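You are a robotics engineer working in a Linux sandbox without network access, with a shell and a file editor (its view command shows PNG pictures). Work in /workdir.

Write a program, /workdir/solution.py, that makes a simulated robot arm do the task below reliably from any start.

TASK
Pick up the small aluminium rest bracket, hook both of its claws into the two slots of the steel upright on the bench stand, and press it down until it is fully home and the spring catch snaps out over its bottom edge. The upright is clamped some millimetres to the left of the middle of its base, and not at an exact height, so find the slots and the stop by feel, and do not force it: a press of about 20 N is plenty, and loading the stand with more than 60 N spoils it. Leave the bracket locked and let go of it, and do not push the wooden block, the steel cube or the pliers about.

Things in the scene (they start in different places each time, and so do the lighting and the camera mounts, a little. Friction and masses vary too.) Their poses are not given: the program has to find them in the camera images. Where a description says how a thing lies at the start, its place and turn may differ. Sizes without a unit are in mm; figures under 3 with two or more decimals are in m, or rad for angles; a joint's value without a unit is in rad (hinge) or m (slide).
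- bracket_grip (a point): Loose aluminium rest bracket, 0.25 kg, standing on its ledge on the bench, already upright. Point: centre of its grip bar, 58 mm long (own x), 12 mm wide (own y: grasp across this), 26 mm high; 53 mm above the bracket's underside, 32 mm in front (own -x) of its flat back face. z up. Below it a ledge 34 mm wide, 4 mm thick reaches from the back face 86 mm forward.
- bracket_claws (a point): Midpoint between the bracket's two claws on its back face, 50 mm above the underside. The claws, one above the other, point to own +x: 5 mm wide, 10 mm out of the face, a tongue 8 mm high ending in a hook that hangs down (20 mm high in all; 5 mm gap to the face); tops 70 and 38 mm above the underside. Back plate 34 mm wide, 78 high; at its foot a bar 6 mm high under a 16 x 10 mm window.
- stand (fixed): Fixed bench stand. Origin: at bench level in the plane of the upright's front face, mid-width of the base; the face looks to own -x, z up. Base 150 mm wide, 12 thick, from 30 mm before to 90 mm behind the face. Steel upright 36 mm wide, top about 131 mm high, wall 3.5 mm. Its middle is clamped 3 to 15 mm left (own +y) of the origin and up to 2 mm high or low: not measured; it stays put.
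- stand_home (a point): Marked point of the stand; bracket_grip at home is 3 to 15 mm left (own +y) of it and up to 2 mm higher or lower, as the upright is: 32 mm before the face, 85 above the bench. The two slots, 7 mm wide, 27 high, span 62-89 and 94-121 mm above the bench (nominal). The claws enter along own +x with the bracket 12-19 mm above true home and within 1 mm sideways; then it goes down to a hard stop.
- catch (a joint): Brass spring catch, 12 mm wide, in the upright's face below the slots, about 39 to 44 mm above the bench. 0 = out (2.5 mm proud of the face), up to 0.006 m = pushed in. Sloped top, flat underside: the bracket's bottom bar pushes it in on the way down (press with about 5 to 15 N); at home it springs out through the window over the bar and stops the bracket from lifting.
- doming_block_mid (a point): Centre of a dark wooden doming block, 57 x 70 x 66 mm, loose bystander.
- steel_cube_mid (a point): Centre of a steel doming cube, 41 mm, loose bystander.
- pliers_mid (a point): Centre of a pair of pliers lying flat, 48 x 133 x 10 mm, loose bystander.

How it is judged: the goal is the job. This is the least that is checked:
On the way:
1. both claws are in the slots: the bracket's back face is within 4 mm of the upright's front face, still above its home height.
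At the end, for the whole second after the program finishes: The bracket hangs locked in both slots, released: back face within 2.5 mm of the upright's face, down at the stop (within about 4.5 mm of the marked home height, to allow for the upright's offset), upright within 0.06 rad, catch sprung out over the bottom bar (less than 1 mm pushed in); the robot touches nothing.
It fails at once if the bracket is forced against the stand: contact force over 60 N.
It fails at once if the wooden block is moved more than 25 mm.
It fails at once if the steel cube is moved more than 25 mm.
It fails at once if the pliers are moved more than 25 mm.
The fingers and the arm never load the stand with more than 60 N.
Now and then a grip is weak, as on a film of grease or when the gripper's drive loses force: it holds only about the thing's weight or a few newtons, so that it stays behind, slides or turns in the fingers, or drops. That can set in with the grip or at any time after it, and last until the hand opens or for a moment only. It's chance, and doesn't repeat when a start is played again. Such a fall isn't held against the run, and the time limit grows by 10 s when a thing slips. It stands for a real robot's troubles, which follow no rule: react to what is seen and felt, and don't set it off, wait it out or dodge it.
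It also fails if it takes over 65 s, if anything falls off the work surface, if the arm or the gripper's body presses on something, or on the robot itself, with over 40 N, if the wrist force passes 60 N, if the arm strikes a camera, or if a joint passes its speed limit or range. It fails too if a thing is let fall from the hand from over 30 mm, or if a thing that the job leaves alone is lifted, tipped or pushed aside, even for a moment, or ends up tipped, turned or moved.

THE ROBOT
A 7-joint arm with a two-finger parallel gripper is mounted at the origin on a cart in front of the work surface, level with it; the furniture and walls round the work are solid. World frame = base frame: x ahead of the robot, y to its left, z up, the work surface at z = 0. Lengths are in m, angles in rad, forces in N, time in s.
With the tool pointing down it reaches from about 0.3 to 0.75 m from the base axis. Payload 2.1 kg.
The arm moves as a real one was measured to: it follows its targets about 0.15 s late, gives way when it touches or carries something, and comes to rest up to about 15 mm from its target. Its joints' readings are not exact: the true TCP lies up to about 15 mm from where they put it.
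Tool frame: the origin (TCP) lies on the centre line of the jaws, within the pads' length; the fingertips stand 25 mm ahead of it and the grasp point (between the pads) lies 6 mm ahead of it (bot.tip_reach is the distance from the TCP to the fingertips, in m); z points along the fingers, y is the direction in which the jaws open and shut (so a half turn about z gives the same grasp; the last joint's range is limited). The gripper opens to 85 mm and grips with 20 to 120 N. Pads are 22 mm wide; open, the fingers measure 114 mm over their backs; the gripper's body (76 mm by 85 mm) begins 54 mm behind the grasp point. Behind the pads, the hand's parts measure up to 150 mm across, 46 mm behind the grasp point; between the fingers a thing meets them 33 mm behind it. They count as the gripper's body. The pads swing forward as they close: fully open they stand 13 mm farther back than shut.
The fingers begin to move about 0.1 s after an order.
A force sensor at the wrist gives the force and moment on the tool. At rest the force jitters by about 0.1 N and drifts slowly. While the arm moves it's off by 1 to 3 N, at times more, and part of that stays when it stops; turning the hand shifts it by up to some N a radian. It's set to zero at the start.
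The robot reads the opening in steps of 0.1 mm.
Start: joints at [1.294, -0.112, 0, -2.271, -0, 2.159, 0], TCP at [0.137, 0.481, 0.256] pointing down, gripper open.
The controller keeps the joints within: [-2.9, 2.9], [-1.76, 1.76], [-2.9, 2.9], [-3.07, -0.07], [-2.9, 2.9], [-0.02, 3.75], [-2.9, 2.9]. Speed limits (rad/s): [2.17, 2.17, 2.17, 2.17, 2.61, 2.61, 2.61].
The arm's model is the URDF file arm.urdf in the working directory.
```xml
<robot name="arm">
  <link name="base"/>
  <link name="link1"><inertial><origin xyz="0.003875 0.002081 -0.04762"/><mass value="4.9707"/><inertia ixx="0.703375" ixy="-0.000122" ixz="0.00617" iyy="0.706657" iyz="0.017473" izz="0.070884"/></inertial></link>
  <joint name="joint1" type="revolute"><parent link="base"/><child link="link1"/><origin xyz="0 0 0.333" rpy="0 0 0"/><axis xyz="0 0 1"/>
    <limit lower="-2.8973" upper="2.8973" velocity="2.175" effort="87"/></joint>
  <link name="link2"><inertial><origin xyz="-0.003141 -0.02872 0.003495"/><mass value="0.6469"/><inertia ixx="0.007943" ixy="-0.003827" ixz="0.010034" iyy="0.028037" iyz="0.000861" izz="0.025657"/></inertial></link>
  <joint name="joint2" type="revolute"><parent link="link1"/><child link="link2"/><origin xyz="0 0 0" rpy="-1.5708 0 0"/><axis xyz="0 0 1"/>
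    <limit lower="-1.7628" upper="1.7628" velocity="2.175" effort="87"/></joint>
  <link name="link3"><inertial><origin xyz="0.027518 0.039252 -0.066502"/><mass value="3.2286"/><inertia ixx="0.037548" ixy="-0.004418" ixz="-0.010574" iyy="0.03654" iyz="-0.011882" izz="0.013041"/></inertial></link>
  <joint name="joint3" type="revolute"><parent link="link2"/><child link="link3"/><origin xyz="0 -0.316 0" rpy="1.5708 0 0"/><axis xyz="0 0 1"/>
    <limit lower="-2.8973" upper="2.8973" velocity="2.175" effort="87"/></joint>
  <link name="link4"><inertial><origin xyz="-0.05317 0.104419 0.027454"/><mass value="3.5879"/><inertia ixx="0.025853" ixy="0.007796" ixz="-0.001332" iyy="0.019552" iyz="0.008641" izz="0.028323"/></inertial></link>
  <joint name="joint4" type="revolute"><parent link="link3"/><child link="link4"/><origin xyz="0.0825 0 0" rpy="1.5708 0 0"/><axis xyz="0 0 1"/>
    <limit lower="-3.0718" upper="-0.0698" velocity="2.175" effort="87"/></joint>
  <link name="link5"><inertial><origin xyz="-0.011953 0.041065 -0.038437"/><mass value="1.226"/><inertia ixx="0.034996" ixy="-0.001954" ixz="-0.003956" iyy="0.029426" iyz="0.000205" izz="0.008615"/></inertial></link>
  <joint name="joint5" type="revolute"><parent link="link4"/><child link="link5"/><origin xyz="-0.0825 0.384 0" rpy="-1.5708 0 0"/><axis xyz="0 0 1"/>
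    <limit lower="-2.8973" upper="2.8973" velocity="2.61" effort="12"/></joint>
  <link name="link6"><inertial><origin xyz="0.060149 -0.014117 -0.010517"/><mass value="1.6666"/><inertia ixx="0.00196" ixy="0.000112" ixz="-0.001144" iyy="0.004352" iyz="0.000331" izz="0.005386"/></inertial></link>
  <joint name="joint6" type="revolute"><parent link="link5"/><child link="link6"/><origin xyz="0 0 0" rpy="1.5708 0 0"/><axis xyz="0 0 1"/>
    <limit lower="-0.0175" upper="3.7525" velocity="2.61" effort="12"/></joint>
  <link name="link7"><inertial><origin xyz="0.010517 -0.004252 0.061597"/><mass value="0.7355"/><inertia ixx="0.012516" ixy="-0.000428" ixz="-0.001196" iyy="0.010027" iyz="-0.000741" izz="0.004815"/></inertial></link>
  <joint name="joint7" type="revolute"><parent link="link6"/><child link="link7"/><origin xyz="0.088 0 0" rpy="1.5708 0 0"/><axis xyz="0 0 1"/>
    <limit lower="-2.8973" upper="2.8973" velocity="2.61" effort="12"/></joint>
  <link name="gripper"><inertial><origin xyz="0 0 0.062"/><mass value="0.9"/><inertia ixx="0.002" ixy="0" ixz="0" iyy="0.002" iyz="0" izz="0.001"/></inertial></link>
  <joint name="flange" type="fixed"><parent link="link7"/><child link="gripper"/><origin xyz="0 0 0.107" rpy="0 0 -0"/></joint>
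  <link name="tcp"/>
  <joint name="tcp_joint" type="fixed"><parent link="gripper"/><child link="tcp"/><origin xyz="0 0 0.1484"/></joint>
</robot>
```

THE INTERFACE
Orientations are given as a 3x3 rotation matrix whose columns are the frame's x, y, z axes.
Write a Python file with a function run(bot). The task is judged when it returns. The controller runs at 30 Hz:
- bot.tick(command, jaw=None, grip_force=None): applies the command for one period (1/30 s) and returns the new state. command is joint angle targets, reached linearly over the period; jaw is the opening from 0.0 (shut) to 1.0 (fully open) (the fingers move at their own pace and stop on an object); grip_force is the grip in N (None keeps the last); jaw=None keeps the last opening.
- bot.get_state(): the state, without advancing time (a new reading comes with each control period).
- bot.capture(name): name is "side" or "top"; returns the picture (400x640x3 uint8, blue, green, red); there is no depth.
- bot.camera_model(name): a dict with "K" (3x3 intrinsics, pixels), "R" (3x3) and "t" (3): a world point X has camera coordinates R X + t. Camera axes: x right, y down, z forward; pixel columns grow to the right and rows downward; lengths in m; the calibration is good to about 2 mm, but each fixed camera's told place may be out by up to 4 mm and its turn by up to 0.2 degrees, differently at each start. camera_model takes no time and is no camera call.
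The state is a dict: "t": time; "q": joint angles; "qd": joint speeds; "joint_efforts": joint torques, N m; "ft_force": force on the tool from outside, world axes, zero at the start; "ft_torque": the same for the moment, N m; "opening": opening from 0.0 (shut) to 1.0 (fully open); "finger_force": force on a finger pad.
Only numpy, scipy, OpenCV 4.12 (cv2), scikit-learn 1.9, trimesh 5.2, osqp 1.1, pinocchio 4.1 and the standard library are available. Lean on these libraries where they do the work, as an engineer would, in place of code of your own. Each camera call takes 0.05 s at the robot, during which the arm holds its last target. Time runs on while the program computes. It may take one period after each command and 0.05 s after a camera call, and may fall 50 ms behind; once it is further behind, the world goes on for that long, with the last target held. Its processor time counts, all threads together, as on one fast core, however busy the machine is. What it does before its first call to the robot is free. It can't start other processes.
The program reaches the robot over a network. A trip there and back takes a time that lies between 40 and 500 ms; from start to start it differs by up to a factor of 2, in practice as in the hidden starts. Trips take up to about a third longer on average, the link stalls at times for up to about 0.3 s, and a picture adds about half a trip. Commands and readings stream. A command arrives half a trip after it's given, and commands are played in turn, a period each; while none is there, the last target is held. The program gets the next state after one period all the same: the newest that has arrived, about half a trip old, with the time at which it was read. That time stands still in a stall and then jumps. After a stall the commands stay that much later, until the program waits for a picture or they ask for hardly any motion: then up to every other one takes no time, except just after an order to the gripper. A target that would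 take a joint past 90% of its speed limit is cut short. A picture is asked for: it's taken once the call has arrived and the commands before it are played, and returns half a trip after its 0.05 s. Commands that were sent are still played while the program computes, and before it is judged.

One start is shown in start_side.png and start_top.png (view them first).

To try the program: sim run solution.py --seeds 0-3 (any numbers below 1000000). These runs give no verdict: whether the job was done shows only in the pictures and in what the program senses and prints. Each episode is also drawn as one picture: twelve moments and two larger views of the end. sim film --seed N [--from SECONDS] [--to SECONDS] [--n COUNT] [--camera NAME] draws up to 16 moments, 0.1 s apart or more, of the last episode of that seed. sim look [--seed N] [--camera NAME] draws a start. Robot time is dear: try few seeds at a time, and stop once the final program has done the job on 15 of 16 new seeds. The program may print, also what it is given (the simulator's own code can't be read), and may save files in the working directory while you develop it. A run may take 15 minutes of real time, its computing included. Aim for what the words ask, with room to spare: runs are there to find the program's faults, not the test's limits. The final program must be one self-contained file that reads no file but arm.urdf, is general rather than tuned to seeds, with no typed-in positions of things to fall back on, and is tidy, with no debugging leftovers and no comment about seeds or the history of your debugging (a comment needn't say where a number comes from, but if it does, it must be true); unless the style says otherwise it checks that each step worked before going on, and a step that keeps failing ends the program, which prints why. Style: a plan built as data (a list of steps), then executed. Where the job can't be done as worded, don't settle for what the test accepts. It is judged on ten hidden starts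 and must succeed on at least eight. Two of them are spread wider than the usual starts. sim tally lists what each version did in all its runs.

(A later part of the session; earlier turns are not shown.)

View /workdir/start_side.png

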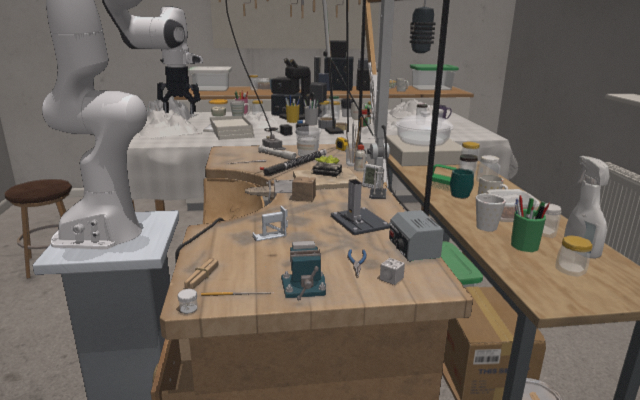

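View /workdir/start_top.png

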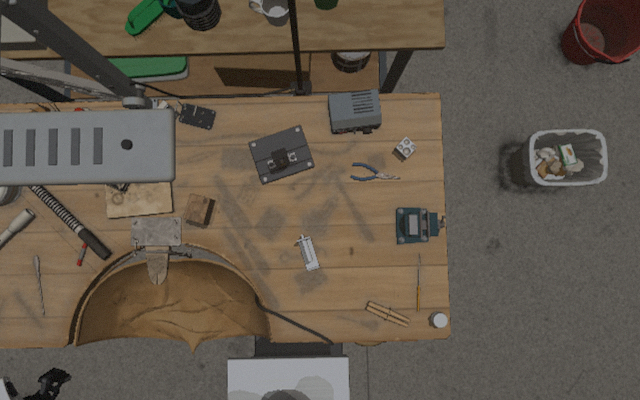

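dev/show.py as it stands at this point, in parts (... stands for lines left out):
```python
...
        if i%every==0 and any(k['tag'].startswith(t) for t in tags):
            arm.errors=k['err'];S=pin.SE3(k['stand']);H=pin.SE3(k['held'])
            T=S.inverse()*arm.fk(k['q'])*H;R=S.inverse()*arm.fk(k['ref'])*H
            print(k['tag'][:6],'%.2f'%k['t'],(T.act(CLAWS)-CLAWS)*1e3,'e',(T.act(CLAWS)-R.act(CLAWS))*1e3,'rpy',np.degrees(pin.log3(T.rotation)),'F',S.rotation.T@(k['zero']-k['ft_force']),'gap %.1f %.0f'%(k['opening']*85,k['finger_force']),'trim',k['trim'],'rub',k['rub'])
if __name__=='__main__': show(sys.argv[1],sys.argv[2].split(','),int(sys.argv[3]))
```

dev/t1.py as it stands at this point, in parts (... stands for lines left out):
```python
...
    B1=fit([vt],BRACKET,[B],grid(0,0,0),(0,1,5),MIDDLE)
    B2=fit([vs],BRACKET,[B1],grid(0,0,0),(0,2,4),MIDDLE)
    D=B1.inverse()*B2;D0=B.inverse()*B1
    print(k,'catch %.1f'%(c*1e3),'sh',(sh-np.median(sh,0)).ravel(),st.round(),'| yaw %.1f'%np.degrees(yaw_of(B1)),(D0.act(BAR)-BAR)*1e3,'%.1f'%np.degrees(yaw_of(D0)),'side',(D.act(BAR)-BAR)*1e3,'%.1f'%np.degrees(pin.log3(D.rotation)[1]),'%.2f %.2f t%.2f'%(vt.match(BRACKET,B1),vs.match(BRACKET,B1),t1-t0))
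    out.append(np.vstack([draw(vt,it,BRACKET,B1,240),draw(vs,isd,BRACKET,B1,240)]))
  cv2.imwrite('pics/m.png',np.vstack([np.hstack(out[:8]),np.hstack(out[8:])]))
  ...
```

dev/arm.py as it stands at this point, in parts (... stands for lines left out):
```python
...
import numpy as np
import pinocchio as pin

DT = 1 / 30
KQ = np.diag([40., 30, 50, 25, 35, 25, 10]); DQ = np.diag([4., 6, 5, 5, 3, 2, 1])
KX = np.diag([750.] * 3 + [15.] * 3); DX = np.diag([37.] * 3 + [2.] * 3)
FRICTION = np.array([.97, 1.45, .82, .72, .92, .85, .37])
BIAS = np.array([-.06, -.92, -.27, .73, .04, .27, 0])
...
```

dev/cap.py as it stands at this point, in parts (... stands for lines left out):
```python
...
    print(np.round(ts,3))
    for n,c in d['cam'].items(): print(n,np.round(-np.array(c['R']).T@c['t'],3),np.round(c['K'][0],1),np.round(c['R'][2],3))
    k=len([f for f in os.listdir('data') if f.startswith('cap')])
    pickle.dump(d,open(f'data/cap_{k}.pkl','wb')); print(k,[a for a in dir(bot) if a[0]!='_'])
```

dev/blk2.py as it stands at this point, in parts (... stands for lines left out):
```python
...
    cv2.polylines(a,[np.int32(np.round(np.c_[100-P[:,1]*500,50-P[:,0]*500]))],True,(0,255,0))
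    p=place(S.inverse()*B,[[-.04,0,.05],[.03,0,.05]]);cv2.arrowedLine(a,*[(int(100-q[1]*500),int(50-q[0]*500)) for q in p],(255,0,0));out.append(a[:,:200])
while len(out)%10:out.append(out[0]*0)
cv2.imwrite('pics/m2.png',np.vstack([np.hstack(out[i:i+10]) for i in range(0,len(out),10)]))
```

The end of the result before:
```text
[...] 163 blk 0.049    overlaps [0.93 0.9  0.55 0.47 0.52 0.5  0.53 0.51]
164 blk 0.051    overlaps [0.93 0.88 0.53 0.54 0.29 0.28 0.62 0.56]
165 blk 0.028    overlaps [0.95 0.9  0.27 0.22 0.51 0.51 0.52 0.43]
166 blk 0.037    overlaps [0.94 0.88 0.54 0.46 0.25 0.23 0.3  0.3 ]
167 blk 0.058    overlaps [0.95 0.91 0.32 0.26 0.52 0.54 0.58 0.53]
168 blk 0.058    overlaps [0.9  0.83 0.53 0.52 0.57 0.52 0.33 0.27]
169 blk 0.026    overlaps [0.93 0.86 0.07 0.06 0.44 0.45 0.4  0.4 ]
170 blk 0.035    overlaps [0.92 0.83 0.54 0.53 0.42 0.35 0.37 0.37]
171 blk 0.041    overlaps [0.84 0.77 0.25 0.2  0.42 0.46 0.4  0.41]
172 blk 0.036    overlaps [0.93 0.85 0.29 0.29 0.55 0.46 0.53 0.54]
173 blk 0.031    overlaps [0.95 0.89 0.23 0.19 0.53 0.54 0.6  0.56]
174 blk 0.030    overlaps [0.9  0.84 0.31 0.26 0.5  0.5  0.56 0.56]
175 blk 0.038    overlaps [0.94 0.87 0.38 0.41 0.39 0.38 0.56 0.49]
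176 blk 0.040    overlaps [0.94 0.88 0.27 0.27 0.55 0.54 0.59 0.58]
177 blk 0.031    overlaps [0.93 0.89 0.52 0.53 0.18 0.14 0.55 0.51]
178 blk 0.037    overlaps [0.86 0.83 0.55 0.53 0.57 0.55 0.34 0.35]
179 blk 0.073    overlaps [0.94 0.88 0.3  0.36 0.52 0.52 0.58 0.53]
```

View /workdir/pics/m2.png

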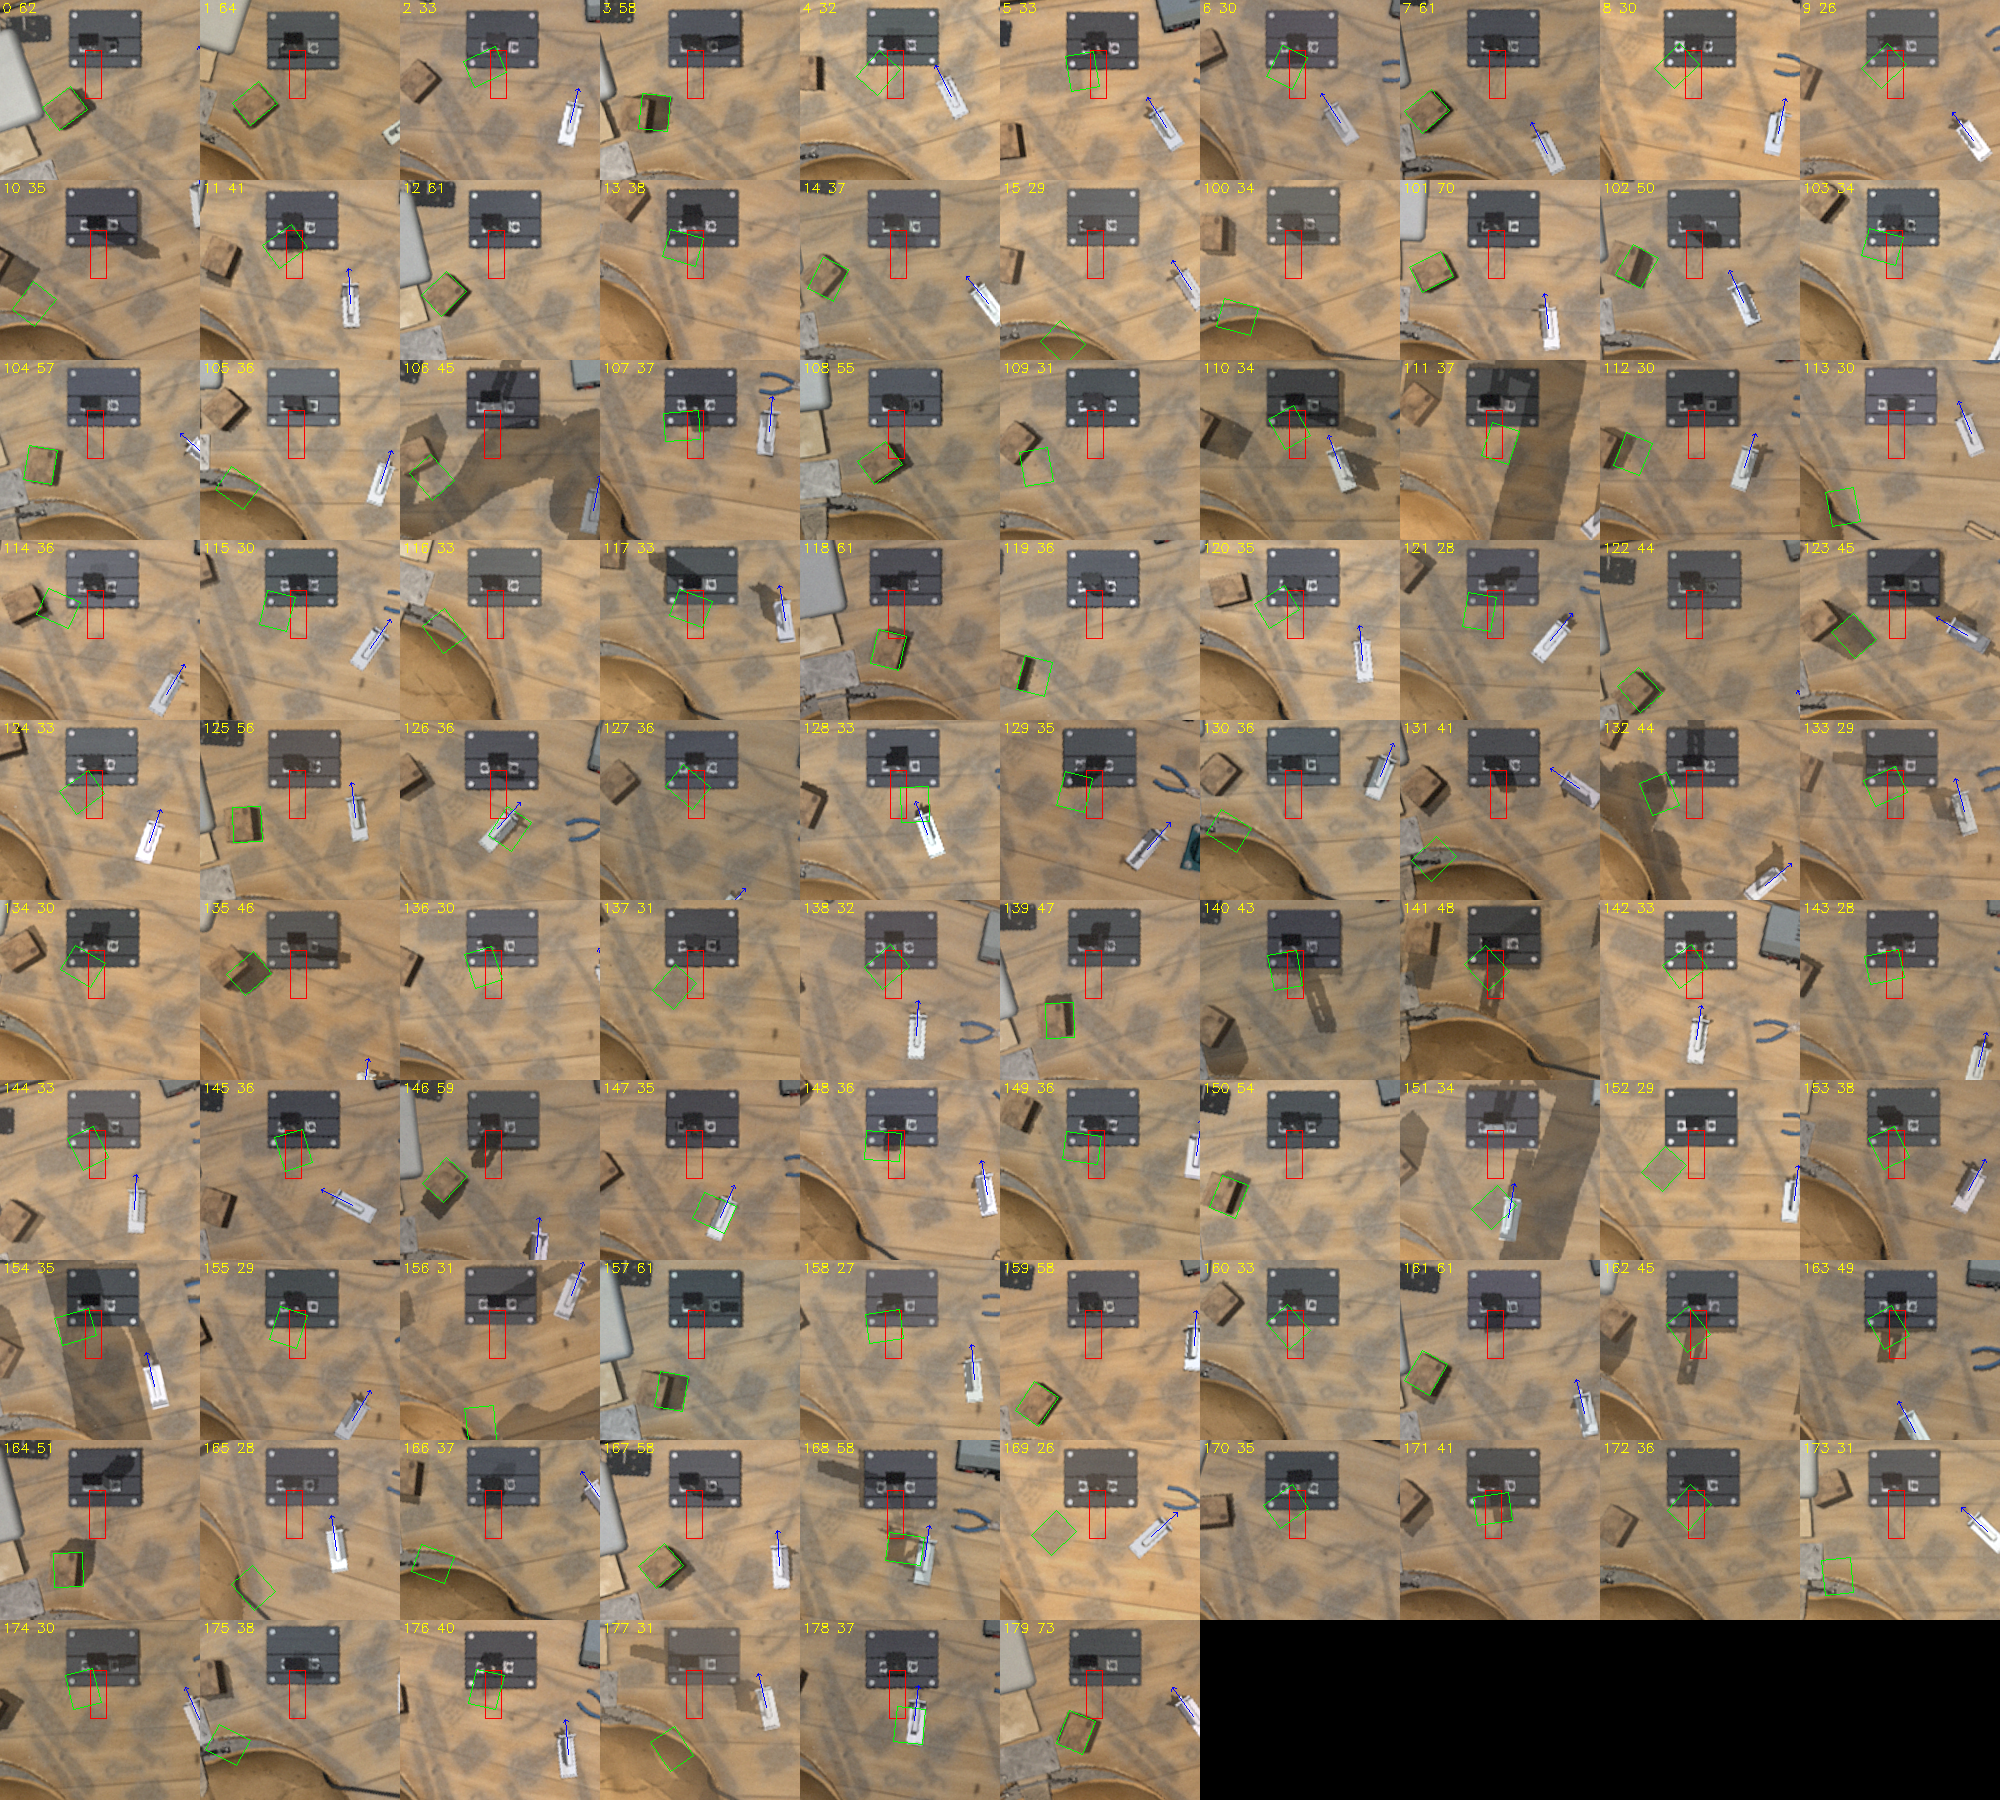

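```bash
cd /workdir; python3 - <<'E'
s=open('dev/p1_vision.py').read()
def sub(a,b,new):
    global s
    i=s.index(a);j=s.index(b,i) if b else len(s);s=s[:i]+new+s[j:]
sub("def locate_standing_bracket","def locate_loose",'''def locate_standing_bracket(pictures, bench):
    """Pose of the bracket at the start, when there is no picture of the scene without it."""
    def view_of(camera, image, poses):
        paint_out(camera, image, poses, 6)
        return View(camera, image, poses[0].act(MIDDLE), 32, BRACKET_GREYS)

    found = []
    for _, centre in itertools.islice(bench.rectangles(bench.light, (.088, .034), 10), 4):
        ends = [centre * pose(yaw=end) * pose([41 * MM, 0, 0]) for end in (0, np.pi)]
        top = view_of(*pictures[0], ends)
        ends = [fit([top], BRACKET, [end], grid(.01, .01, 0), (0, 1, 5), MIDDLE) for end in ends]
        found.append((max(top.overlap(BRACKET, T) for T in ends), top, ends))
    overlap, top, ends = max(found, key=lambda item: item[0])
    if overlap < .7:
        raise StepFailed("the bracket is not in the top picture")
    side = view_of(*pictures[1], ends)        # from the side, the end with the claws is plain to see
    print('   ends', np.array([[v.overlap(BRACKET, T) for v in (top, side)] for T in ends]).ravel())  #D
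    return max(ends, key=lambda T: 2 * top.overlap(BRACKET, T) + side.overlap(BRACKET, T))


''')
sub("def paint_out","def locate_standing",'''def paint_out(camera, image, poses, margin):
    """Take the picture, with the bracket painted over at these poses, as the empty scene."""
    cover = sum(camera.cover(BRACKET, T, (0, 0, *image.shape[1::-1]), 1) for T in poses)
    camera.empty = np.float32(cv2.inpaint(np.uint8(image), grown(cover, margin), 3, cv2.INPAINT_TELEA))


''')
sub("def locate_block",None,'''def locate_block(top, side, stand):
    """Points round the wooden block, in the stand's frame, if it stands near the front; else none.

    The top camera must show the four edges of its top, and the side camera dark wood beneath them.
    """
    cell, a, b = 1.5 * MM, 19, 23             # a, b: half sides of the block, in cells
    plane = np.dstack([*np.mgrid[-105:106, -105:106] * cell, np.zeros((211, 211))])
    front = pose([-.13, .05, 0])
    level = np.log(top.empty[..., 2] + 10)
    blue, _, red = cv2.split(cv2.GaussianBlur(side.empty, (0, 0), .7))
    bench = np.percentile(side.sample(red, place(stand * front, plane)), 75)
    dark_wood = np.float32((red < .68 * bench) & (red > 1.15 * blue))
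    found = []
    for yaw in np.radians(np.arange(0, 180, 4)):
        points = place(stand * front * pose(yaw=yaw), plane)
        slopes = np.minimum(np.abs(np.gradient(top.sample(level, points + [0, 0, 66 * MM]))), .08)
        ends, sides = cv2.blur(slopes[0], (2 * b - 5, 1)), cv2.blur(slopes[1], (1, 2 * a - 5))
        edges = (np.roll(ends, a, 0) * np.roll(ends, -a, 0) * np.roll(sides, b, 1) * np.roll(sides, -b, 1)) ** .25
        body = np.minimum(*(cv2.blur(side.sample(dark_wood, points + [0, 0, z]), (2 * b, 2 * a)) for z in (3 * MM, 38 * MM)))
        score = edges / .08 * body ** 2 * (np.linalg.norm(plane, axis=2) < .1)
        best = np.unravel_index(score.argmax(), score.shape)
        found.append((score[best], stand.inverse() * pose(points[best], yaw_of(stand) + yaw)))
    score, T = max(found, key=lambda item: item[0])
    print('   block', round(score, 2), T.translation * 1e3)  #D
    return place(T, grid(a * cell, b * cell, 0, step=cell)) if score > .4 else np.empty((0, 3))
''')
s=s.replace('''.5].mean(0)

''','''.5].mean(0)

''')
open('dev/p1_vision.py','w').write(s)

s=open('dev/p2_arm.py').read()
sub("    def follow(","    def give_way",'''    def follow(self, path, seconds, check=lambda: None):
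        """Follow path(u), the joint angles for u from 0 to 1; brake if the check fails on the way."""
        before = self.force
        for last, u in itertools.pairwise(ease(np.linspace(0, 1, round(seconds / DT) + 1))):
            self.track(path(u))
            if np.linalg.norm(self.force - before) > 14:
                self.give_way()
                self.settle(seconds=.3)
                raise StepFailed("the hand ran into something")
            try:
                check()
            except StepFailed:
                for further in (u - last) * np.cumsum(np.linspace(1, 0, 9)):
                    self.track(path(min(u + further, 1)))
                raise

''')
s=s.replace("def move(self, goal, speed=.2, watch=None):","def move(self, goal, speed=.2, check=lambda: None):").replace("self.duration(goal, speed), watch)","self.duration(goal, speed), check)")
s=s.replace("np.clip(ref + np.linalg","np.clip(ref + np.linalg")
open('dev/p2_arm.py','w').write(s)
E
cat > dev/p3_job.py <<'E'


# --------------------------------------------------------------------- job

DOWN = pose(roll=np.pi)
GRASP = pose([-32 * MM, 0, 63 * MM]) * DOWN   # the tool in the bracket's frame
CLAWS = np.array([2, 0, 45]) * MM             # the point of the bracket that is steered by feel
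LOW, HOME, ENTRY = np.array([20, 33, 49]) * MM     # its underside: carried, locked, entering
WEIGHT = 2.45                                 # N
GRIP = 100                                    # N
OPEN = 44 * MM
CLEAR = .175                                  # tool height at which the fingers pass over the upright
UPRIGHT_SHIFT = 3 * MM                        # measured: the upright hand is this far left of the tilted one
FREE = (None, None, None)

# The search on the upright's face: corners of its path, as left and up of the
# best guess (mm), each with the roll (degrees) at which the claws slide there.
SEARCH = [(-6, 0, 0), (7, 0, 0), (7, 3, 0), (-8, 3, 0), (-8, -3, 0), (9, -3, 0),
          (9, 0, 1.4), (-9, 0, 1.4), (9, 0, -1.4)]


def tilt(T):
    return np.arccos(np.clip(T.rotation[2, 2], -1, 1))


class Job:
    """The steps of the plan and what they have learnt about the scene."""

    def __init__(self, bot):
        self.bot, self.arm = bot, Arm(bot)
        self.top, self.side = (Camera(bot.camera_model(name)) for name in ("top", "side"))
        self.stand = self.bracket = None      # poses in the world
        self.block = None                     # points of the wooden block, in the stand's frame
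        self.slots_y = None                   # first guess of the slots, left of the stand's origin
        self.stand_off = None                 # from the back face to the upright, before the search
        self.search = None                    # SEARCH as points and rolls
        self.held = GRASP.inverse()           # the bracket in the tool's frame
        self.grip_gap = None
        self.feel = None
        self.face = self.entry = None         # x at which the claws touch, and z at which they went in

    # seeing and checking

    def picture(self, name):
        return np.float32(self.bot.capture(name))

    def pictures(self):
        return [(self.top, self.picture("top")), (self.side, self.picture("side"))]

    def sight_bracket(self, expected):
        """The bracket as the side camera sees it, slid or pitched from where it is expected; or None."""
        image = self.picture("side")
        hand = hand_parts(self.arm.state["opening"]), self.arm.tool
        view = View(self.side, image, expected.act(MIDDLE), 40, BRACKET_GREYS, [hand])
        guesses = [expected * pose(BAR, pitch=a) * pose(-BAR) for a in np.radians(np.arange(-45, 46, 5))]
        seen = fit([view], BRACKET, guesses, grid(.03, 0, .04) @ expected.rotation.T, (0, 2, 4), MIDDLE)
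        d = expected.inverse() * seen  #D
        print('   seen', (d.act(BAR) - BAR) * 1e3, np.degrees(pin.log3(d.rotation)[1]).round(2), round(view.match(BRACKET, seen),2),'at',((self.stand.inverse()*seen).act(CLAWS)-CLAWS)*1e3)  #D
        return seen if view.match(BRACKET, seen) > .65 else None

    def require_seen(self, expected, within, turn, why):
        """Fail unless the bracket is seen about as expected; returns the shift in its own frame."""
        seen = self.sight_bracket(expected)
        if seen is not None:
            change = expected.inverse() * seen
            shift = change.act(MIDDLE) - MIDDLE
            if (np.abs(shift) < np.array(within) * MM).all() and tilt(change) < turn:
                return shift
        raise StepFailed(why)

    def watch_grip(self):
        if self.arm.state["finger_force"] < .7 * GRIP or abs(self.arm.gap - self.grip_gap) > .8 * MM:
            raise StepFailed("the grip gave way")

    @property
    def holding(self):
        return self.arm.payload > 0 and self.arm.gap > 5 * MM

    @property
    def foot(self):
        """Where the held bracket's origin is, in the stand's frame."""
        return (self.stand.inverse() * self.arm.tool * self.held).act(CLAWS) - CLAWS

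    # small actions

    def close_fingers(self):
        self.arm.jaws(0, GRIP)
        self.grip_gap, self.held = self.arm.gap, GRASP.inverse()
        print('   gap %.1f %.0f' % (self.grip_gap*1e3,self.arm.state['finger_force']))  #D
        if abs(self.grip_gap - 11.5 * MM) > 2.5 * MM:
            raise StepFailed("the fingers did not close on the grip bar")
        self.arm.payload = WEIGHT

    def open_fingers(self):
        self.arm.payload = 0
        if self.arm.gap < OPEN - MM:
            self.arm.jaws(OPEN)
        if self.arm.gap < OPEN - 5 * MM:
            raise StepFailed("the fingers did not open")

    def hand_over(self):
        """Let the upright take the bracket's weight, then open the fingers."""
        if self.holding:
            rest = (0, 0, -WEIGHT)
            self.feel.until(lambda: np.abs(self.feel.force - rest).max() < 2, 2, rest)
            self.arm.give_way()
        self.open_fingers()

    # the steps

    def survey(self):
        pictures = (_, top), (_, side) = self.pictures()
        bench = BenchMap(self.top, top)
        self.stand = locate_stand(self.top, top, bench)
        self.slots_y = locate_catch(self.top, top, self.stand)
        align_side_camera(self.side, side, self.stand)
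        self.bracket = locate_standing_bracket(pictures, bench)
        for camera, image in pictures:
            paint_out(camera, image, [self.bracket], 2)
        self.block = locate_block(self.top, self.side, self.stand)
        print('   stand',self.stand.translation,round(np.degrees(yaw_of(self.stand))),'bracket',self.bracket.translation,round(np.degrees(yaw_of(self.bracket))),'catch %.1f'%(self.slots_y*1e3))  #D

    def plan_search(self):
        """Fit the search into the room that the wooden block leaves for the ledge."""
        def room(left):
            in_line = np.abs(self.block[:, 1] - self.slots_y - left * MM) < 18 * MM
            return np.min(-self.block[in_line, 0], initial=1) - 86 * MM

        if room(-3) < 7 * MM:
            raise StepFailed("the wooden block stands where the ledge must go, and may not be pushed")
        leftmost = max([2] + [left for left in range(10) if room(left) > 11 * MM])
        self.stand_off = np.clip(room(SEARCH[0][0]) - 2 * MM, 14 * MM, 19 * MM)
        self.search = [(CLAWS + [0, self.slots_y + min(left, leftmost) * MM, ENTRY + up * MM], np.radians(roll))
                       for left, up, roll in SEARCH]
        print('   room',room(0)*1e3,leftmost,self.stand_off)  #D

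    def sight_hand(self):
        """Show the tilted fingers to both cameras and learn how far the joint readings are out."""
        arm = self.arm
        x, y, _ = self.bracket.act(BAR) + self.stand.act(BAR)
        arm.track(arm.ref, jaw=OPEN / STROKE)
        arm.swing(pose(yaw=np.arctan2(y, x)) * pose([.48, 0, .19], pitch=-.55) * DOWN)
        arm.settle(4 * MM)
        pictures = self.pictures()
        tool, parts = arm.tool, hand_parts(arm.state["opening"])
        views = [View(camera, image, tool.act(np.array([0, 0, -.05])), 45, HAND_GREYS, [(WRIST, tool)])
                 for camera, image in pictures]
        seen = fit(views, parts, [tool], grid(.027, .027, .027, step=3 * MM), (0, 1, 2))
        print('   hand', (seen.translation-tool.translation)*1e3, np.array([v.match(parts,seen) for v in views]))  #D
        if min(view.match(parts, seen) for view in views) < .5:
            raise StepFailed("the hand does not show where it should")
        arm.correct(seen.act(np.array([0, -UPRIGHT_SHIFT, 0])))

    def grasp(self):
        arm, goal = self.arm, self.bracket * GRASP
        arm.swing(pose(self.bracket.rotation[:, 2] * (CLEAR - goal.translation[2])) * goal)
        arm.move(goal, .11)
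        arm.settle()
        arm.force_zero = arm.mean_force()
        self.close_fingers()

    def lift(self):
        arm = self.arm
        arm.move(arm.fk(arm.ref) * pose([0, 0, -LOW]), .05, self.watch_grip)
        arm.settle(3 * MM)
        weight = (arm.force_zero - arm.mean_force())[2]
        print('   weight %.1f'%weight)  #D
        if weight < .45 * WEIGHT:
            raise StepFailed("the bracket stayed on the bench")

    def carry(self):
        """Bring the claws before the upright from its side, keeping low until the base is near."""
        arm = self.arm
        start = self.stand.inverse() * arm.fk(arm.ref) * self.held
        end = pose(self.search[0][0] - CLAWS - [self.stand_off, 0, 0])

        def path(u):
            T = blend(start, end, 1 - (1 - u) ** 2)
            x, y = T.translation[0], blend(start, end, u).translation[1]
            from_base = np.hypot(max(-.03 - x, 0), max(abs(y) - .09, 0))
            rise = min(ease(2 * u), ease(1 - from_base / .08))
            T.translation = np.array([x, y, blend(start, end, rise).translation[2]])
            return arm.ik(self.stand * T * self.held.inverse(), arm.ref)

        arm.follow(path, .7 + arm.duration(self.stand * end * self.held.inverse(), .13), self.watch_grip)
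        arm.settle()
        shift = self.require_seen(arm.tool * self.held, (9, 9, 7), .055, "the bracket has slipped in the fingers")
        self.held = self.held * pose(shift)

    def touch_face(self):
        self.arm.force_zero = self.arm.mean_force()
        feel = self.feel = Feeler(self.arm, self.stand, self.held, CLAWS)
        feel.glide(self.search[0][0] - [14 * MM, 0, 0], 15 * MM, FREE, self.watch_grip)

        def touched():
            self.watch_grip()
            return feel.force[0] > 3 or self.foot[0] > 6 * MM

        if not feel.until(touched, 4, (6, None, None)) or self.foot[0] > 6 * MM:
            raise StepFailed("the claws did not meet the upright")
        already_in = self.foot[0] > -4.5 * MM
        self.face = self.foot[0] - 10 * MM * already_in
        print('   touch', self.foot * 1e3)  #D

    def find_slots(self):
        """Slide the claws to and fro on the face, at several heights, until they drop in."""
        def dropped():
            self.watch_grip()
            return self.foot[0] > self.face + 2 * MM

        for point, self.feel.aim_roll in self.search[1:]:
            if self.feel.glide(point, 7 * MM, (6, None, None), dropped):
                print('   found', self.foot * 1e3, self.feel.force, (point-CLAWS)*1e3)  #D
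                return
        raise StepFailed("the claws found no slots")

    def enter(self):
        """Push the claws in, rocking the bracket a little if they bind, until it lies on the face."""
        feel = self.feel

        def seated():
            self.watch_grip()
            return self.foot[0] > self.face + 8.5 * MM and feel.force[0] > 6

        for rock, seconds in ((0, 2), (1.3, 1), (-2.6, 1.5)):
            feel.aim_roll += np.radians(rock)
            if feel.until(seated, seconds, (9, 0, None)):
                break
        else:
            raise StepFailed("the claws stuck part way in")
        print('   entered', self.foot * 1e3, feel.force)  #D
        _, y, self.entry = self.foot
        feel.pause((6, 0, None))
        self.require_seen(self.stand * pose([0, y, self.entry]), (4.5, 9, 6), .06, "the back face is not on the upright")

    def press(self):
        feel = self.feel
        feel.guided = True

        def at_stop():
            if self.foot[2] < HOME - 9 * MM:
                raise StepFailed("the fingers slid down the grip bar")
            return feel.force[2] < -17 and feel.stopped(2)

        if not feel.until(at_stop, 6, (5, 0, -19)):
            raise StepFailed("the press did not come to a stop")
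        print('   pressed', self.foot * 1e3, feel.force, 'y err %.1f'%((self.foot[1]-self.slots_y)*1e3))  #D

    def check_depth(self):
        if self.foot[2] > HOME + 6.5 * MM:
            raise StepFailed("the bracket stopped short of home")

    def test_lock(self):
        """Pull upward, which only the sprung catch resists, then set the bracket back on the stop."""
        feel, stop = self.feel, self.foot[2]
        feel.until(lambda: feel.force[2] > 5.5 or self.foot[2] > stop + 5.5 * MM, 4, (0, 0, 8))
        print('   pulled', self.foot * 1e3, feel.force)  #D
        if feel.force[2] <= 5.5:
            raise StepFailed("the catch does not hold the bracket")
        feel.until(lambda: feel.force[2] < -6 or self.foot[2] < stop - 2 * MM, 3, (2, 0, -9))

    def let_go(self):
        arm, home = self.arm, self.stand * pose([0, self.foot[1], HOME])
        self.hand_over()
        arm.move(arm.fk(arm.ref) * pose([-.012, 0, -.07]), .12)
        arm.settle(5 * MM)
        self.require_seen(home, (6, 9, 6.5), .08, "the bracket does not hang at home")

    # the steps that make good a failure

    def check_hooked(self):
        """See that the claws are right through the wall, so that the bracket can hang by them."""
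        if self.holding:
            self.feel.pause((3, 0, None))
        expected = self.stand * pose([0, self.foot[1], (HOME + ENTRY) / 2])
        shift = self.require_seen(expected, (4, 9, 14), .07, "the bracket is not on the upright")
        self.bracket = expected * pose([0, 0, shift[2]])

    def regrip(self):
        """Lower the bracket onto its hooks and take a fresh grip on it there."""
        arm, feel = self.arm, self.feel
        if self.holding and self.stand.actInv(self.bracket).translation[2] > HOME + 6 * MM:
            floor = self.foot[2] - 12 * MM
            feel.until(lambda: feel.force[2] < -5 or self.foot[2] < floor, 2, (3, 0, -8))
        self.hand_over()
        arm.settle(3 * MM, .3)
        self.check_hooked()
        arm.move(self.bracket * GRASP, .08)
        arm.settle()
        arm.force_zero = arm.mean_force() - [0, 0, WEIGHT]
        self.close_fingers()
        self.feel = Feeler(arm, self.stand, self.held, CLAWS)

    def back_out(self):
        """Draw the claws off the face, or up and out of the slots."""
        if not self.holding:
            return
        feel = self.feel
        if feel.guided:
            feel.until(lambda: self.foot[2] > self.entry - MM, 3, (1, 0, 8))
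            feel.until(lambda: abs(feel.force[2]) < 1.5, 1, (0, 0, 0))
        if not feel.until(lambda: self.foot[0] < -13 * MM or not self.holding, 3, (-8, 0, None)):
            raise StepFailed("the claws do not come out")
        self.arm.give_way()

    def put_down(self):
        """Stand whatever is still in the fingers on the bench, clear of the base, and open them."""
        arm = self.arm
        arm.settle(4 * MM, .4)
        x, y, _ = self.foot
        if self.holding and x > -.047 and abs(y) < .11:
            away = self.stand.rotation @ [-.05 - x, min(-.045 - y, 0), 0]
            arm.move(pose(away) * arm.fk(arm.ref), .07)
            arm.settle(4 * MM, .4)
        if self.holding:
            seen = self.sight_bracket(arm.tool * self.held)
            if seen is not None and tilt(seen) > .1:
                arm.move(standing(seen) * seen.inverse() * arm.tool)
                arm.settle(4 * MM, .4)
            feel = Feeler(arm, arm.fk(arm.ref) * self.held, self.held, BAR)
            hanging, down = feel.force[2], feel.frame.rotation.T @ [0, 0, -.03]
            feel.until(lambda: feel.force[2] < hanging - 4 or arm.tool.translation[2] < .055, 3, FREE, down)
            arm.give_way()
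        self.open_fingers()

    def stand_back(self):
        """Draw the open hand up and out of the cameras' way."""
        arm = self.arm
        self.open_fingers()
        tool = arm.fk(arm.ref)
        self.bracket = tool * GRASP.inverse()
        arm.move(pose([0, 0, max(CLEAR - tool.translation[2], 0)]) * tool)
        arm.swing(pose(yaw=.85) * pose([.35, 0, .22], yaw=-.6) * DOWN)
        arm.settle(8 * MM)

    def look_again(self):
        seen = locate_loose_bracket(self.pictures(), self.bracket.act(BAR))
        print('   loose',(self.stand.inverse()*seen).translation*1e3,np.degrees(pin.rpy.matrixToRpy(seen.rotation)))  #D
        if tilt(seen) > .5:
            raise StepFailed("the bracket has fallen over")
        on_bench = tilt(seen) < .1 and seen.act(BAR)[2] < BAR[2] + 4 * MM
        self.bracket = standing(seen, BAR[2]) if on_bench else seen


# -------------------------------------------------------------------- plan

Step = namedtuple("Step", "name action then if_failed")

PLAN = [
    Step("survey",       Job.survey,       "plan search", "survey"),
    Step("plan search",  Job.plan_search,  "sight hand",  None),
    Step("sight hand",   Job.sight_hand,   "grasp",       "sight hand"),
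    Step("grasp",        Job.grasp,        "lift",        "stand back"),
    Step("lift",         Job.lift,         "carry",       "put down"),
    Step("carry",        Job.carry,        "touch face",  "put down"),
    Step("touch face",   Job.touch_face,   "find slots",  "check hooked"),
    Step("find slots",   Job.find_slots,   "enter",       "check hooked"),
    Step("enter",        Job.enter,        "press",       "check hooked"),
    Step("press",        Job.press,        "check depth", "check hooked"),
    Step("check depth",  Job.check_depth,  "test lock",   "back out"),
    Step("test lock",    Job.test_lock,    "let go",      "check hooked"),
    Step("let go",       Job.let_go,       None,          "check hooked"),
    # reached only after a failure
    Step("check hooked", Job.check_hooked, "regrip",      "back out"),
    Step("regrip",       Job.regrip,       "press",       "stand back"),
    Step("back out",     Job.back_out,     "put down",    "check hooked"),
    Step("put down",     Job.put_down,     "stand back",  "put down"),
    Step("stand back",   Job.stand_back,   "look again",  "stand back"),
    Step("look again",   Job.look_again,   "grasp",       "look again"),
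]
TRIES = 4


def run(bot):
    job, steps, failures = Job(bot), {step.name: step for step in PLAN}, Counter()
    step = PLAN[0]
    while step:
        try:
            step.action(job)
            step = steps.get(step.then)
        except StepFailed as why:
            failures[step.name] += 1
            if step.if_failed is None or failures[step.name] == TRIES:
                print(f"Stopping: '{step.name}' failed {failures[step.name]} time(s): {why}.")
                return
            print(f"'{step.name}' failed: {why}. Going on with '{step.if_failed}'.")
            step = steps[step.if_failed]
    print("The bracket is locked on the upright and released.")
E
python3 - <<'E'
s=open('dev/p3_job.py').read()
s=s.replace('''

class Job:''','''

def standing(T, height=None):
    """The bracket at T turned upright about its grip bar, which may be set to a height."""
    x, y, z = T.act(BAR)
    return pose([x, y, z if height is None else height], yaw_of(T)) * pose(-BAR)


class Job:''')
open('dev/p3_job.py','w').write(s)
s=open('dev/p2_arm.py').read()
s=s.replace('"opening"] * 85 * MM','"opening"] * STROKE').replace("gap / (85 * MM)","gap / STROKE")
s+='''
    def pause(self, push):
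        """Come to rest, as before a picture, during which the last command stays in force."""
        self.until(lambda: False, .15, push)
        self.tick(np.where(np.isnan(np.array(push, float)), np.nan, self.force), 0.)
'''
open('dev/p2_arm.py','w').write(s)
s=open('dev/p1_vision.py').read()
s=s.replace("DT = 1 / 30\n","DT = 1 / 30\nSTROKE = 85 * MM                              # the fingers' full opening\n")
open('dev/p1_vision.py','w').write(s)
E
sh dev/mk.sh; for s in 108 118 179 164 168 141 163 154; do sim run dev/cap.py --seeds $s-$s | grep -c ran; done
cat > dev/blk2.py <<'E'
import sys;sys.path.insert(0,'dev')
from prog import *
import pickle,time,glob
np.set_printoptions(precision=2,suppress=True,linewidth=200)
out=[]
class B:
    def __init__(s,d):s.d=d
    def get_state(s):return {'q':np.zeros(7)}
    def camera_model(s,n):return s.d['cam'][n]
    def capture(s,n):return s.d['im'][n][0]
for k in range(len(glob.glob('data/cap_*'))):
    j=Job(B(pickle.load(open(f'data/cap_{k}.pkl','rb'))));t0=time.process_time();print(k);j.survey()
    try:j.plan_search()
    except StepFailed as e:print(e)
    if k==0:print(time.process_time()-t0)
    S=j.stand;top=j.top
    x,y=np.meshgrid(np.arange(100,-260,-1)*MM,np.arange(200,-120,-1)*MM,indexing='ij')
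    a=np.uint8(np.clip(top.sample(top.empty,place(S,np.dstack([x,y,x*0+.066])))*1.3,0,255));c=int(200-j.slots_y*1000)
    cv2.rectangle(a,(c-17,100),(c+17,196),(0,0,255));cv2.putText(a,'%d'%k,(2,12),0,.45,(0,255,255));P=j.block
    if len(P):cv2.polylines(a,[cv2.convexHull(np.int32(np.round(np.c_[200-P[:,1]*1e3,100-P[:,0]*1e3])))],True,(0,255,0))
    out.append(a)
while len(out)%6:out.append(out[0]*0)
cv2.imwrite('pics/m2.png',np.vstack([np.hstack(out[i:i+6]) for i in range(0,len(out),6)]))
E
python3 dev/blk2.py | tr -d '\n' | sed 's/\([0-9]*\)   ends/\n\1 ends/g'
```

View /workdir/pics/m2.png

```text
1
1
1
1
1
1
1
1

0 ends [0.93 0.75 0.86 0.45]   block 0.76 [-115.87   71.39    0.  ]   stand [0.7 0.1 0. ] -20 bracket [ 0.61 -0.1   0.  ] 13 catch 12.5   room 27.797950574979524 9 0.0190.
97984933700000011 ends [0.89 0.81 0.83 0.46]   block 0.62 [-109.99   96.16    0.  ]   stand [0.65 0.13 0.  ] 18 bracket [ 0.61 -0.14  0.  ] -37 catch 6.0   room 914.0 9 0.
0192 ends [0.95 0.67 0.89 0.45]   block 0.06 [-77.44 135.04   0.  ]   stand [0.66 0.04 0.  ] 3 bracket [ 0.57 -0.12  0.  ] -10 catch 4.0   room 914.0 9 0.
0193 ends [0.95 0.84 0.88 0.52]   block 0.63 [-128.64  137.77    0.  ]   stand [0.66 0.07 0.  ] -17 bracket [ 0.47 -0.13  0.  ] 0 catch 9.5   room 914.0 9 0.
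0194 ends [0.95 0.84 0.9  0.47]   block 0.01 [-193.91  126.8     0.  ]   stand [0.58 0.02 0.  ] -17 bracket [ 0.5  -0.05  0.  ] 10 catch 9.0   room 914.0 9 0.
0195 ends [0.95 0.72 0.89 0.42]   block 0.02 [-157.97  145.72    0.  ]   stand [0.71 0.   0.  ] -9 bracket [ 0.58 -0.09  0.  ] 24 catch 3.0   room 914.0 9 0.
0196 ends [0.95 0.66 0.9  0.43]   block 0.0 [-30.31  45.54   0.  ]   stand [0.62 0.02 0.  ] 15 bracket [ 0.53 -0.06  0.  ] 49 catch 4.5   room 914.0 9 0.
0197 ends [0.95 0.81 0.87 0.48]   block 0.75 [-122.46  148.36    0.  ]   stand [0.64 0.06 0.  ] -11 bracket [0.45 0.01 0.  ] 17 catch 6.0   room 914.0 9 0.
0198 ends [0.93 0.57 0.84 0.41]   block 0.0 [-34.99  23.45   0.  ]   stand [ 0.59 -0.05  0.  ] 12 bracket [ 0.5  -0.24  0.  ] 2 catch 13.5   room 914.0 9 0.
0199 ends [0.95 0.84 0.88 0.49]   block 0.0 [-211.24  107.29    0.  ]   stand [0.62 0.01 0.  ] -14 bracket [ 0.44 -0.07  0.  ] 22 catch 9.5   room 914.0 9 0.
01910 ends [0.93 0.5  0.83 0.49]   block 0.04 [-85.09 138.85   0.  ]   stand [ 0.53 -0.03  0.  ] -19 bracket [ 0.55 -0.25  0.  ] -12 catch 4.0   room 914.0 9 0.
01911 ends [0.94 0.58 0.88 0.37]   block 0.08 [-68.81 128.99   0.  ]   stand [0.64 0.06 0.  ] 11 bracket [ 0.56 -0.06  0.  ] 14 catch 11.0   room 914.0 9 0.
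01912 ends [0.95 0.77 0.86 0.53]   block 0.72 [-126.77  113.59    0.  ]   stand [0.68 0.1  0.  ] -13 bracket [ 0.58 -0.19  0.  ] 11 catch 6.5   room 914.0 9 0.
01913 ends [0.95 0.62 0.87 0.46]   block 0.0 [-105.24  146.01    0.  ]   stand [0.56 0.07 0.  ] 15 bracket [ 0.58 -0.2   0.  ] -17 catch 10.0   room 914.0 9 0.
01914 ends [0.95 0.72 0.9  0.42]   block 0.23 [-97.39 144.24   0.  ]   stand [0.66 0.06 0.  ] -10 bracket [ 0.52 -0.07  0.  ] 29 catch 3.0   room 914.0 9 0.
01915 ends [0.9  0.84 0.83 0.49]   block 0.01 [-194.32  126.23    0.  ]   stand [0.57 0.02 0.  ] -18 bracket [ 0.44 -0.11  0.  ] 15 catch 9.0   room 914.0 9 0.
01916 ends [0.95 0.77 0.87 0.52]   block 0.63 [-103.76   39.4     0.  ]   stand [0.61 0.13 0.  ] -6 bracket [ 0.45 -0.19  0.  ] -15 catch 5.0the wooden block stands where the ledge must go, and may not be pushed
17 ends [0.94 0.69 0.88 0.4 ]   block 0.77 [-120.8    24.93    0.  ]   stand [0.62 0.15 0.  ] -12 bracket [ 0.52 -0.13  0.  ] 25 catch 8.5the wooden block stands where the ledge must go, and may not be pushed
18 ends [0.94 0.84 0.88 0.47]   block 0.06 [-113.5   63.5    0. ]   stand [0.63 0.13 0.  ] -15 bracket [ 0.53 -0.01  0.  ] 21 catch 11.5   room 914.0 9 0.
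01919 ends [0.95 0.64 0.87 0.4 ]   block 0.61 [-158.95   62.5     0.  ]   stand [0.66 0.1  0.  ] -14 bracket [ 0.53 -0.18  0.  ] -29 catch 4.5   room 914.0 9 0.
01920 ends [0.92 0.76 0.85 0.47]   block 0.0 [-32.72  29.45   0.  ]   stand [ 0.67 -0.03  0.  ] 12 bracket [ 0.58 -0.11  0.  ] 4 catch 9.5   room 914.0 9 0.
01921 ends [0.93 0.68 0.87 0.46]   block 0.0 [-71.45  19.77   0.  ]   stand [0.52 0.08 0.  ] -13 bracket [ 0.58 -0.14  0.  ] 30 catch 9.0   room 914.0 9 0.
01922 ends [0.95 0.9  0.91 0.51]   block 0.01 [-62.35 -22.67   0.  ]   stand [ 0.66 -0.01  0.  ] 12 bracket [ 0.46 -0.06  0.  ] 42 catch 5.5   room 914.0 9 0.
01923 ends [0.8  0.87 0.79 0.52]   block 0.0 [-41.61  84.47   0.  ]   stand [0.61 0.03 0.  ] -12 bracket [ 0.48 -0.04  0.  ] 0 catch 13.0   room 914.0 9 0.019
```

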